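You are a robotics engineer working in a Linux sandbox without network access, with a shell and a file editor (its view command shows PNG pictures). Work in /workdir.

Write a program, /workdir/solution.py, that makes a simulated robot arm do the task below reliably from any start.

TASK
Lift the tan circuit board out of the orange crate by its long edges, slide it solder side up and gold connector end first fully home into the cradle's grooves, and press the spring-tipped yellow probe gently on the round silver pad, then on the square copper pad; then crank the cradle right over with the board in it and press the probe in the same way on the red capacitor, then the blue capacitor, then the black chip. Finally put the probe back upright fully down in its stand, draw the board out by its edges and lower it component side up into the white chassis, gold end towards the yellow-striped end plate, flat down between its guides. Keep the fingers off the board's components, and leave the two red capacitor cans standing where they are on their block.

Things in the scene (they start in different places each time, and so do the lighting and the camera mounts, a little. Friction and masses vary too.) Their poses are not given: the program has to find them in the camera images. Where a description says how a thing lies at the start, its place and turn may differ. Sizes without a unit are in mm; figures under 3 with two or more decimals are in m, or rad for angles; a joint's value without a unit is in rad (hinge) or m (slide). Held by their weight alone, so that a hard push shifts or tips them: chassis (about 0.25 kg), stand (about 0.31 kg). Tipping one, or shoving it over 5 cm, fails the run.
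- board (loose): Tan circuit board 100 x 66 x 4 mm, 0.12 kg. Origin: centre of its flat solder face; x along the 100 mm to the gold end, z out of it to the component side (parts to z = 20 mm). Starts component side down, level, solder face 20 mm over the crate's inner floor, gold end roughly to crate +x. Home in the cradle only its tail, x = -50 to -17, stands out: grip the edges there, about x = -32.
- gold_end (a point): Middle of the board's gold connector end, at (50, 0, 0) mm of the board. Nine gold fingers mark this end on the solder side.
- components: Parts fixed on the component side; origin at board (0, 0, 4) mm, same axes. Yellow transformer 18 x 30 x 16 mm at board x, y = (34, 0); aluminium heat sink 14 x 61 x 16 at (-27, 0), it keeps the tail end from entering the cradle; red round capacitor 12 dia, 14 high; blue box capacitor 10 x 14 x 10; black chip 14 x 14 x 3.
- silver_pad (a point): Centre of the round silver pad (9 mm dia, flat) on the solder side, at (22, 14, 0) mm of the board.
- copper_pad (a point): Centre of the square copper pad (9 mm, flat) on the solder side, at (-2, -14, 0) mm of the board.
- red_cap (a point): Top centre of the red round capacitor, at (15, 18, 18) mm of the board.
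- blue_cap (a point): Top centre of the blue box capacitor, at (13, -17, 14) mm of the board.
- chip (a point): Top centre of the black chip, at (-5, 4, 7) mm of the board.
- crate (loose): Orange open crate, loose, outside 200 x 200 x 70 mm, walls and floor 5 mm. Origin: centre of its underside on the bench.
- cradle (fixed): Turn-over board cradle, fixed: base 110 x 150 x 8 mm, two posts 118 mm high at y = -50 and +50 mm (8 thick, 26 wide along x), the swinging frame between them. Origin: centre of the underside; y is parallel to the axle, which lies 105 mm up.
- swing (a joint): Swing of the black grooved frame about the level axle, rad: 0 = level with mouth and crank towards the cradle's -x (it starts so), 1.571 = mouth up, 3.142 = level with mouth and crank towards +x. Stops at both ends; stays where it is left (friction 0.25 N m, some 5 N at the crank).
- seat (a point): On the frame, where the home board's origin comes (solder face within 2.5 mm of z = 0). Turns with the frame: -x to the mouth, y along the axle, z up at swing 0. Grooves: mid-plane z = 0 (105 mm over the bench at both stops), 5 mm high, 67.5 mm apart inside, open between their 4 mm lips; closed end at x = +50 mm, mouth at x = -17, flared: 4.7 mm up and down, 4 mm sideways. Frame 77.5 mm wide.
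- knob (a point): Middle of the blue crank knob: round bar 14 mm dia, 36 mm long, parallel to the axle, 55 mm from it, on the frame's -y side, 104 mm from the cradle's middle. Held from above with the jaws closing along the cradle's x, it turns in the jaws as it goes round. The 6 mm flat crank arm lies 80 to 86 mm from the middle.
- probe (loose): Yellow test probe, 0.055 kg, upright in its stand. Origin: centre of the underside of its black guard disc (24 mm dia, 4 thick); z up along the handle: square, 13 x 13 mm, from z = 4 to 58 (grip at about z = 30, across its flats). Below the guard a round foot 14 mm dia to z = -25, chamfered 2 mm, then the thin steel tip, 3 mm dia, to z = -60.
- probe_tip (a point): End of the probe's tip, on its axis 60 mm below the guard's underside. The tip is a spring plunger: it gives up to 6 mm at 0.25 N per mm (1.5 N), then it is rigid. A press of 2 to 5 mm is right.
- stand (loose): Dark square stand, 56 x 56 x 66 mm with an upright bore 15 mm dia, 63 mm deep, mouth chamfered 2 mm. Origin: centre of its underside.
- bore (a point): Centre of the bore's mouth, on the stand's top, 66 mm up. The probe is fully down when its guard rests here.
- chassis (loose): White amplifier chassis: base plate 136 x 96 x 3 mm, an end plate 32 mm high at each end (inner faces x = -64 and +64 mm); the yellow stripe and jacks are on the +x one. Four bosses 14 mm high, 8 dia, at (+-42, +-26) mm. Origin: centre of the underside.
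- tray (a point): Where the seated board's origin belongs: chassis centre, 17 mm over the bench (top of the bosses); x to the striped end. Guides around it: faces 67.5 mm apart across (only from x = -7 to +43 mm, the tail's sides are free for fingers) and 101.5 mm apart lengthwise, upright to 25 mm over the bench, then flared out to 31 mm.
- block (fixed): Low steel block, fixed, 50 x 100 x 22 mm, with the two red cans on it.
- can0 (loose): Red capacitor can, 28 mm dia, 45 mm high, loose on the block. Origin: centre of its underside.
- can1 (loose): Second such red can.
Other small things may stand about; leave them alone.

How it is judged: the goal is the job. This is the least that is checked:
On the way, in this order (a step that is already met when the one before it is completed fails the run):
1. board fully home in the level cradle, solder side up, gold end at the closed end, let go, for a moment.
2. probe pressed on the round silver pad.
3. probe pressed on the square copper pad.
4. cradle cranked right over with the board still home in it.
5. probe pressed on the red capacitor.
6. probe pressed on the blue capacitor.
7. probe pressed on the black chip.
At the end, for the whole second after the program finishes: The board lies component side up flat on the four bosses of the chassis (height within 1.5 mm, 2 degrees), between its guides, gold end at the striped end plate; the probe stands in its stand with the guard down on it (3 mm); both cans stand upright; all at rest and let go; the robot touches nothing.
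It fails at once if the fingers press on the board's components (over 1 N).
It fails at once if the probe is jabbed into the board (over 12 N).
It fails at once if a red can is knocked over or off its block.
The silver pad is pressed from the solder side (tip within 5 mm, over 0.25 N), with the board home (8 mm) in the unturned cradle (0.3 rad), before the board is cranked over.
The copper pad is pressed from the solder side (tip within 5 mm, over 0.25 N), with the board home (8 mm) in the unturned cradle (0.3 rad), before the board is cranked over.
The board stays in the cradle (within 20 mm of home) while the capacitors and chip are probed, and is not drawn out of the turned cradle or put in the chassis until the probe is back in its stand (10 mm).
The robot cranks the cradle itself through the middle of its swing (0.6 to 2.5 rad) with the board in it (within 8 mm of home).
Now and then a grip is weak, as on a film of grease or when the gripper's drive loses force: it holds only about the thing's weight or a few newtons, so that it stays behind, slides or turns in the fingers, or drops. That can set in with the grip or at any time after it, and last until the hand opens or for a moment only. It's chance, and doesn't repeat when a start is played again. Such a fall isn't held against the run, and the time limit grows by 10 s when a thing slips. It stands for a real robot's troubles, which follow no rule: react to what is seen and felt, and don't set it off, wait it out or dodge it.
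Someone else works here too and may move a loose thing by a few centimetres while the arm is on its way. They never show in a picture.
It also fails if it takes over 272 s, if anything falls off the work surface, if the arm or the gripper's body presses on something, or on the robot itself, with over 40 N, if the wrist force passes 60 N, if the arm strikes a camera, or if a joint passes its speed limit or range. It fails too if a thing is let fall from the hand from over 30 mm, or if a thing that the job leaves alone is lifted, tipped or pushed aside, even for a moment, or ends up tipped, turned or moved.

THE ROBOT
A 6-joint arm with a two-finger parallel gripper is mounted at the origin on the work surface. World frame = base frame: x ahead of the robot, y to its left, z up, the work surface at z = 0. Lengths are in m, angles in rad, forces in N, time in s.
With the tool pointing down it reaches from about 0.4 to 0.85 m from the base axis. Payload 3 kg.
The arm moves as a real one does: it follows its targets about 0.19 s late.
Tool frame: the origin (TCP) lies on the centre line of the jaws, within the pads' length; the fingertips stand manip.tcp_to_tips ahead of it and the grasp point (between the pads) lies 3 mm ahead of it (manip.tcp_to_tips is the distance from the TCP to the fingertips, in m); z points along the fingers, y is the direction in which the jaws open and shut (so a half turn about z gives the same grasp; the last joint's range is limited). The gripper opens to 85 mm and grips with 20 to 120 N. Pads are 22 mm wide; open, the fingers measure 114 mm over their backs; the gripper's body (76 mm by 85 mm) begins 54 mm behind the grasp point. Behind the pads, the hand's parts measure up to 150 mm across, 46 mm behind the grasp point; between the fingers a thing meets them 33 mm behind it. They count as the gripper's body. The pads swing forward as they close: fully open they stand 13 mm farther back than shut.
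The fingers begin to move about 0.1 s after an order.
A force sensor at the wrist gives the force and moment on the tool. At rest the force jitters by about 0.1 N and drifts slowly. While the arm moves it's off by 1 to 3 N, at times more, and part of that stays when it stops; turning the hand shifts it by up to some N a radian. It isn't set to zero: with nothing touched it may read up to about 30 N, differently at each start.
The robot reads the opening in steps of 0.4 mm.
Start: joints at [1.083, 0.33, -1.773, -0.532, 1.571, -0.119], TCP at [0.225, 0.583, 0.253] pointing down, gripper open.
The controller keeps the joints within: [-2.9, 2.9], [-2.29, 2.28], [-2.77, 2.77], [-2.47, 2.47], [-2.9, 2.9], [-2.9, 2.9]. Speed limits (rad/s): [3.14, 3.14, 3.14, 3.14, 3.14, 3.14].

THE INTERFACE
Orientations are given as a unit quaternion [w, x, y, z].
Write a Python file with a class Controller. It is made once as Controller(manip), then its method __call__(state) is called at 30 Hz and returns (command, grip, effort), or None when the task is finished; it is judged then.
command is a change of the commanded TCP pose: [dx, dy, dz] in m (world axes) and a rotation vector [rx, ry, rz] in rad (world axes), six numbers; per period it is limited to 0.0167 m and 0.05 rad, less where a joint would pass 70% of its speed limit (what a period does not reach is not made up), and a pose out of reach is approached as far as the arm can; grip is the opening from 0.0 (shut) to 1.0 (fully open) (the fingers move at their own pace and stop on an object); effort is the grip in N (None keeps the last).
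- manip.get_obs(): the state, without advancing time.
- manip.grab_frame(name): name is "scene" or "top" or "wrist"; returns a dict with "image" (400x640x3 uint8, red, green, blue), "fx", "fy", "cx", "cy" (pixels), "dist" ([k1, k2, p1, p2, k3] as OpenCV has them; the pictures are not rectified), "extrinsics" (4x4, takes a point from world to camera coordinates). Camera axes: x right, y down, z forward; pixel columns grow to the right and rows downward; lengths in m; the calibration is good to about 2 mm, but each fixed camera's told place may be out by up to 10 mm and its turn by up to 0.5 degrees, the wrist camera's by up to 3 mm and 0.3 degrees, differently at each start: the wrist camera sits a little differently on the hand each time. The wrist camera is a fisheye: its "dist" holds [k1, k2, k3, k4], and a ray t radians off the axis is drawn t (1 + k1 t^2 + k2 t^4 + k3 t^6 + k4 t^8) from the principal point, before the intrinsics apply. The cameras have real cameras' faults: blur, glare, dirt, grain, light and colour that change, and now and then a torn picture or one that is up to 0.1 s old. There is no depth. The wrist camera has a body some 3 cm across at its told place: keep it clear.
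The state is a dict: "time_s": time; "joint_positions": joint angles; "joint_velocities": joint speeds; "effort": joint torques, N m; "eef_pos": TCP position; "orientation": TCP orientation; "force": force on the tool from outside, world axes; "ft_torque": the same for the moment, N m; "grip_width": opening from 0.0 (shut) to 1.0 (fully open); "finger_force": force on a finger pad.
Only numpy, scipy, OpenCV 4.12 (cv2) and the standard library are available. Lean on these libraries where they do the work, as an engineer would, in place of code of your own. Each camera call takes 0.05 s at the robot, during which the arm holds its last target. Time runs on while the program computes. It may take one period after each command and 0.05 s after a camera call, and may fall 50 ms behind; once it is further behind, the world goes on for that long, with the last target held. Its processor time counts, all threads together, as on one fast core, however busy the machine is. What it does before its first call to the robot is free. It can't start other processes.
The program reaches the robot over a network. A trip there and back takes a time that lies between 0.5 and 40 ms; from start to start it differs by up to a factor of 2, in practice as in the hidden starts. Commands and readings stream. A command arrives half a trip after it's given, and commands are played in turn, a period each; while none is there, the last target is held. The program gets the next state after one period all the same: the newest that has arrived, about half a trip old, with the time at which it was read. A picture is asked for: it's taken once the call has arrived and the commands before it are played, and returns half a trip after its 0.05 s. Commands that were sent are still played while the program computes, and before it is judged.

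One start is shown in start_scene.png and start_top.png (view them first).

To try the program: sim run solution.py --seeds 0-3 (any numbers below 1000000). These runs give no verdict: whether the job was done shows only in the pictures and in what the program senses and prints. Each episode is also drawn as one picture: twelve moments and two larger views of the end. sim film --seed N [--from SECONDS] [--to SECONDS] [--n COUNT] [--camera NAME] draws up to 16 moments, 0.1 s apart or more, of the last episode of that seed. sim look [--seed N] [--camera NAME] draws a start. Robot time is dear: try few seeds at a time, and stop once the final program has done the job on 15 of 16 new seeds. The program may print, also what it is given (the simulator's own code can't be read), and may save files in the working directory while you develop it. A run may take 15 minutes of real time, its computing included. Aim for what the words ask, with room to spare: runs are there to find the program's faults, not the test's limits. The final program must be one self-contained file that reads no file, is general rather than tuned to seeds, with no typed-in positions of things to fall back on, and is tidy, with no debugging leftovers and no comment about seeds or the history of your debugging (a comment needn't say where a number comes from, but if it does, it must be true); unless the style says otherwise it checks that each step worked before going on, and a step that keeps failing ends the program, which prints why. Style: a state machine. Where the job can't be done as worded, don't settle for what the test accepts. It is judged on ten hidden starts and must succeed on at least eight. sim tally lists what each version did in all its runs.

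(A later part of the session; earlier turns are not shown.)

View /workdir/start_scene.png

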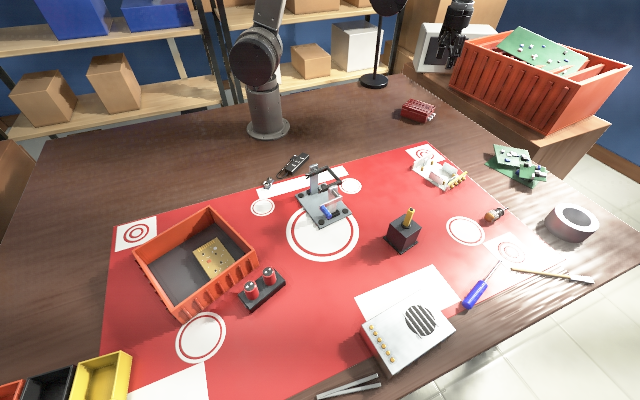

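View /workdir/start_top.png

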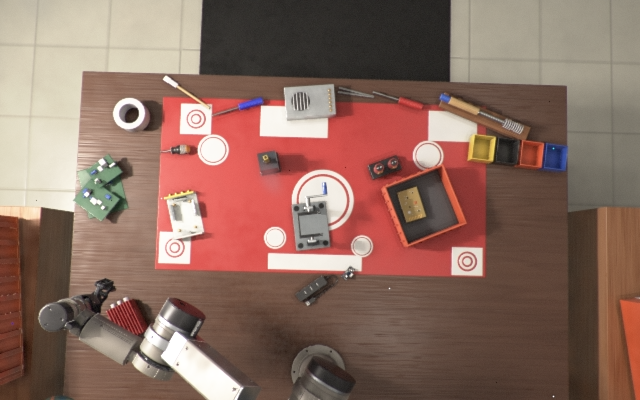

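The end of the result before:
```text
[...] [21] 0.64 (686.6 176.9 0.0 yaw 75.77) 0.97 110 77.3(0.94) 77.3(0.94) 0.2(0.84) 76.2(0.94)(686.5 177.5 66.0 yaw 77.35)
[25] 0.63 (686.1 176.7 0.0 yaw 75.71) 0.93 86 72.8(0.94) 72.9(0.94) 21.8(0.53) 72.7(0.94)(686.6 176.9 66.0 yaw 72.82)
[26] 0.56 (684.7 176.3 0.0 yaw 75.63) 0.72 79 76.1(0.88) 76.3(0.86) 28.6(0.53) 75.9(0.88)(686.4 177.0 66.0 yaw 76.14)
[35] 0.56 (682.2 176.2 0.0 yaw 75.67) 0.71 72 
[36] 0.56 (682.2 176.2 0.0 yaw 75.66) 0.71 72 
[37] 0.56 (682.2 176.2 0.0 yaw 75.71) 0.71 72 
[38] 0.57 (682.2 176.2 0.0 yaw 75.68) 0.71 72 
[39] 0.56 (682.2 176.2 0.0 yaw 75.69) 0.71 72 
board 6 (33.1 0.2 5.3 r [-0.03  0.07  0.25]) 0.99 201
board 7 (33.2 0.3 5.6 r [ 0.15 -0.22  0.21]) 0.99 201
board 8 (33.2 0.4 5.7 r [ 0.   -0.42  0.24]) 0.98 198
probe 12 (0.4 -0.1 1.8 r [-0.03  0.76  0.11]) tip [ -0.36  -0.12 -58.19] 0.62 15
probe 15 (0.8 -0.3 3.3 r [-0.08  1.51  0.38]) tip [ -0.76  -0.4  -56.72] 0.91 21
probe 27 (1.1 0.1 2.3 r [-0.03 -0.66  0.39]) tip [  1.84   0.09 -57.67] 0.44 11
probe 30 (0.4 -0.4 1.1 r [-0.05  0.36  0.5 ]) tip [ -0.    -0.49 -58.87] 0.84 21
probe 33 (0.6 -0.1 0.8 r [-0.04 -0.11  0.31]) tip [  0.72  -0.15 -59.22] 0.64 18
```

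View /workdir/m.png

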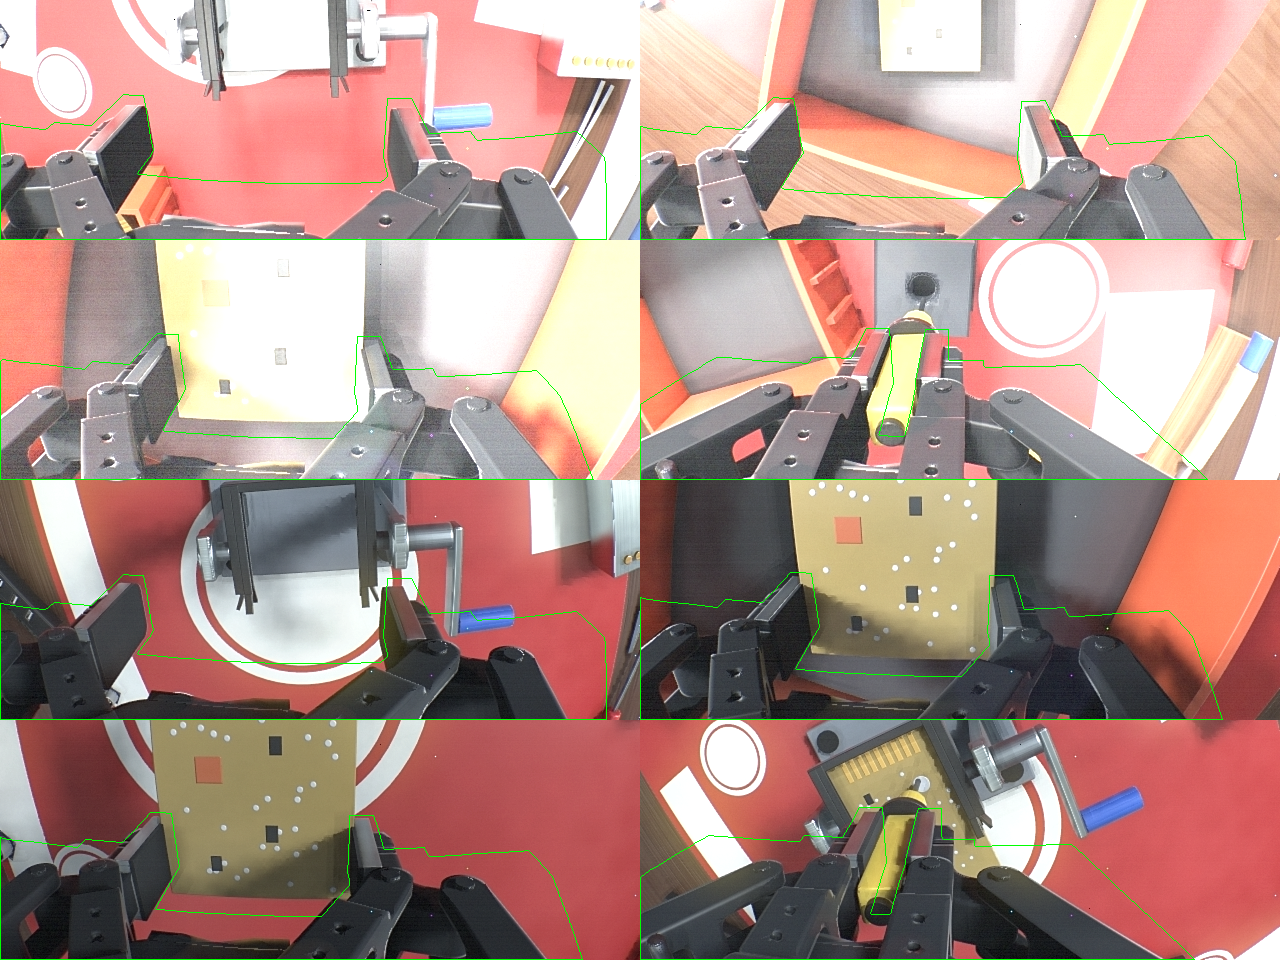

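```bash
cd /workdir; cat > t.py <<'E'
exec(open('dv.py').read())
ims=[]
def V(f): return View(f['f'],f['mount'],placed(f['hand'],finger_parts(f['width'])))
for run,ids in ((8995670514,(35,26,19)),(8995240037,(20,21,38))):
    fr,calls,log,said=load(run)
    for i in ids:
        f=fr[i];v=V(f);v.block(placed(f['hand']@f['held'],PROBE))
        s,T=search(v,STAND_MARKS,f['hand'][:2,3],.07,np.arange(0,90,7.5)*DEG,.002);r=fit([v],STAND,T,ON_BENCH)
        im=draw(v,f['f'],STAND,r.pose,4)[60:600,100:700];ims.append(cv2.convertScaleAbs(im,alpha=2.5 if run%10==4 else 1.3))
tile(ims,3)
E
python3 t.py
```

View /workdir/m.png

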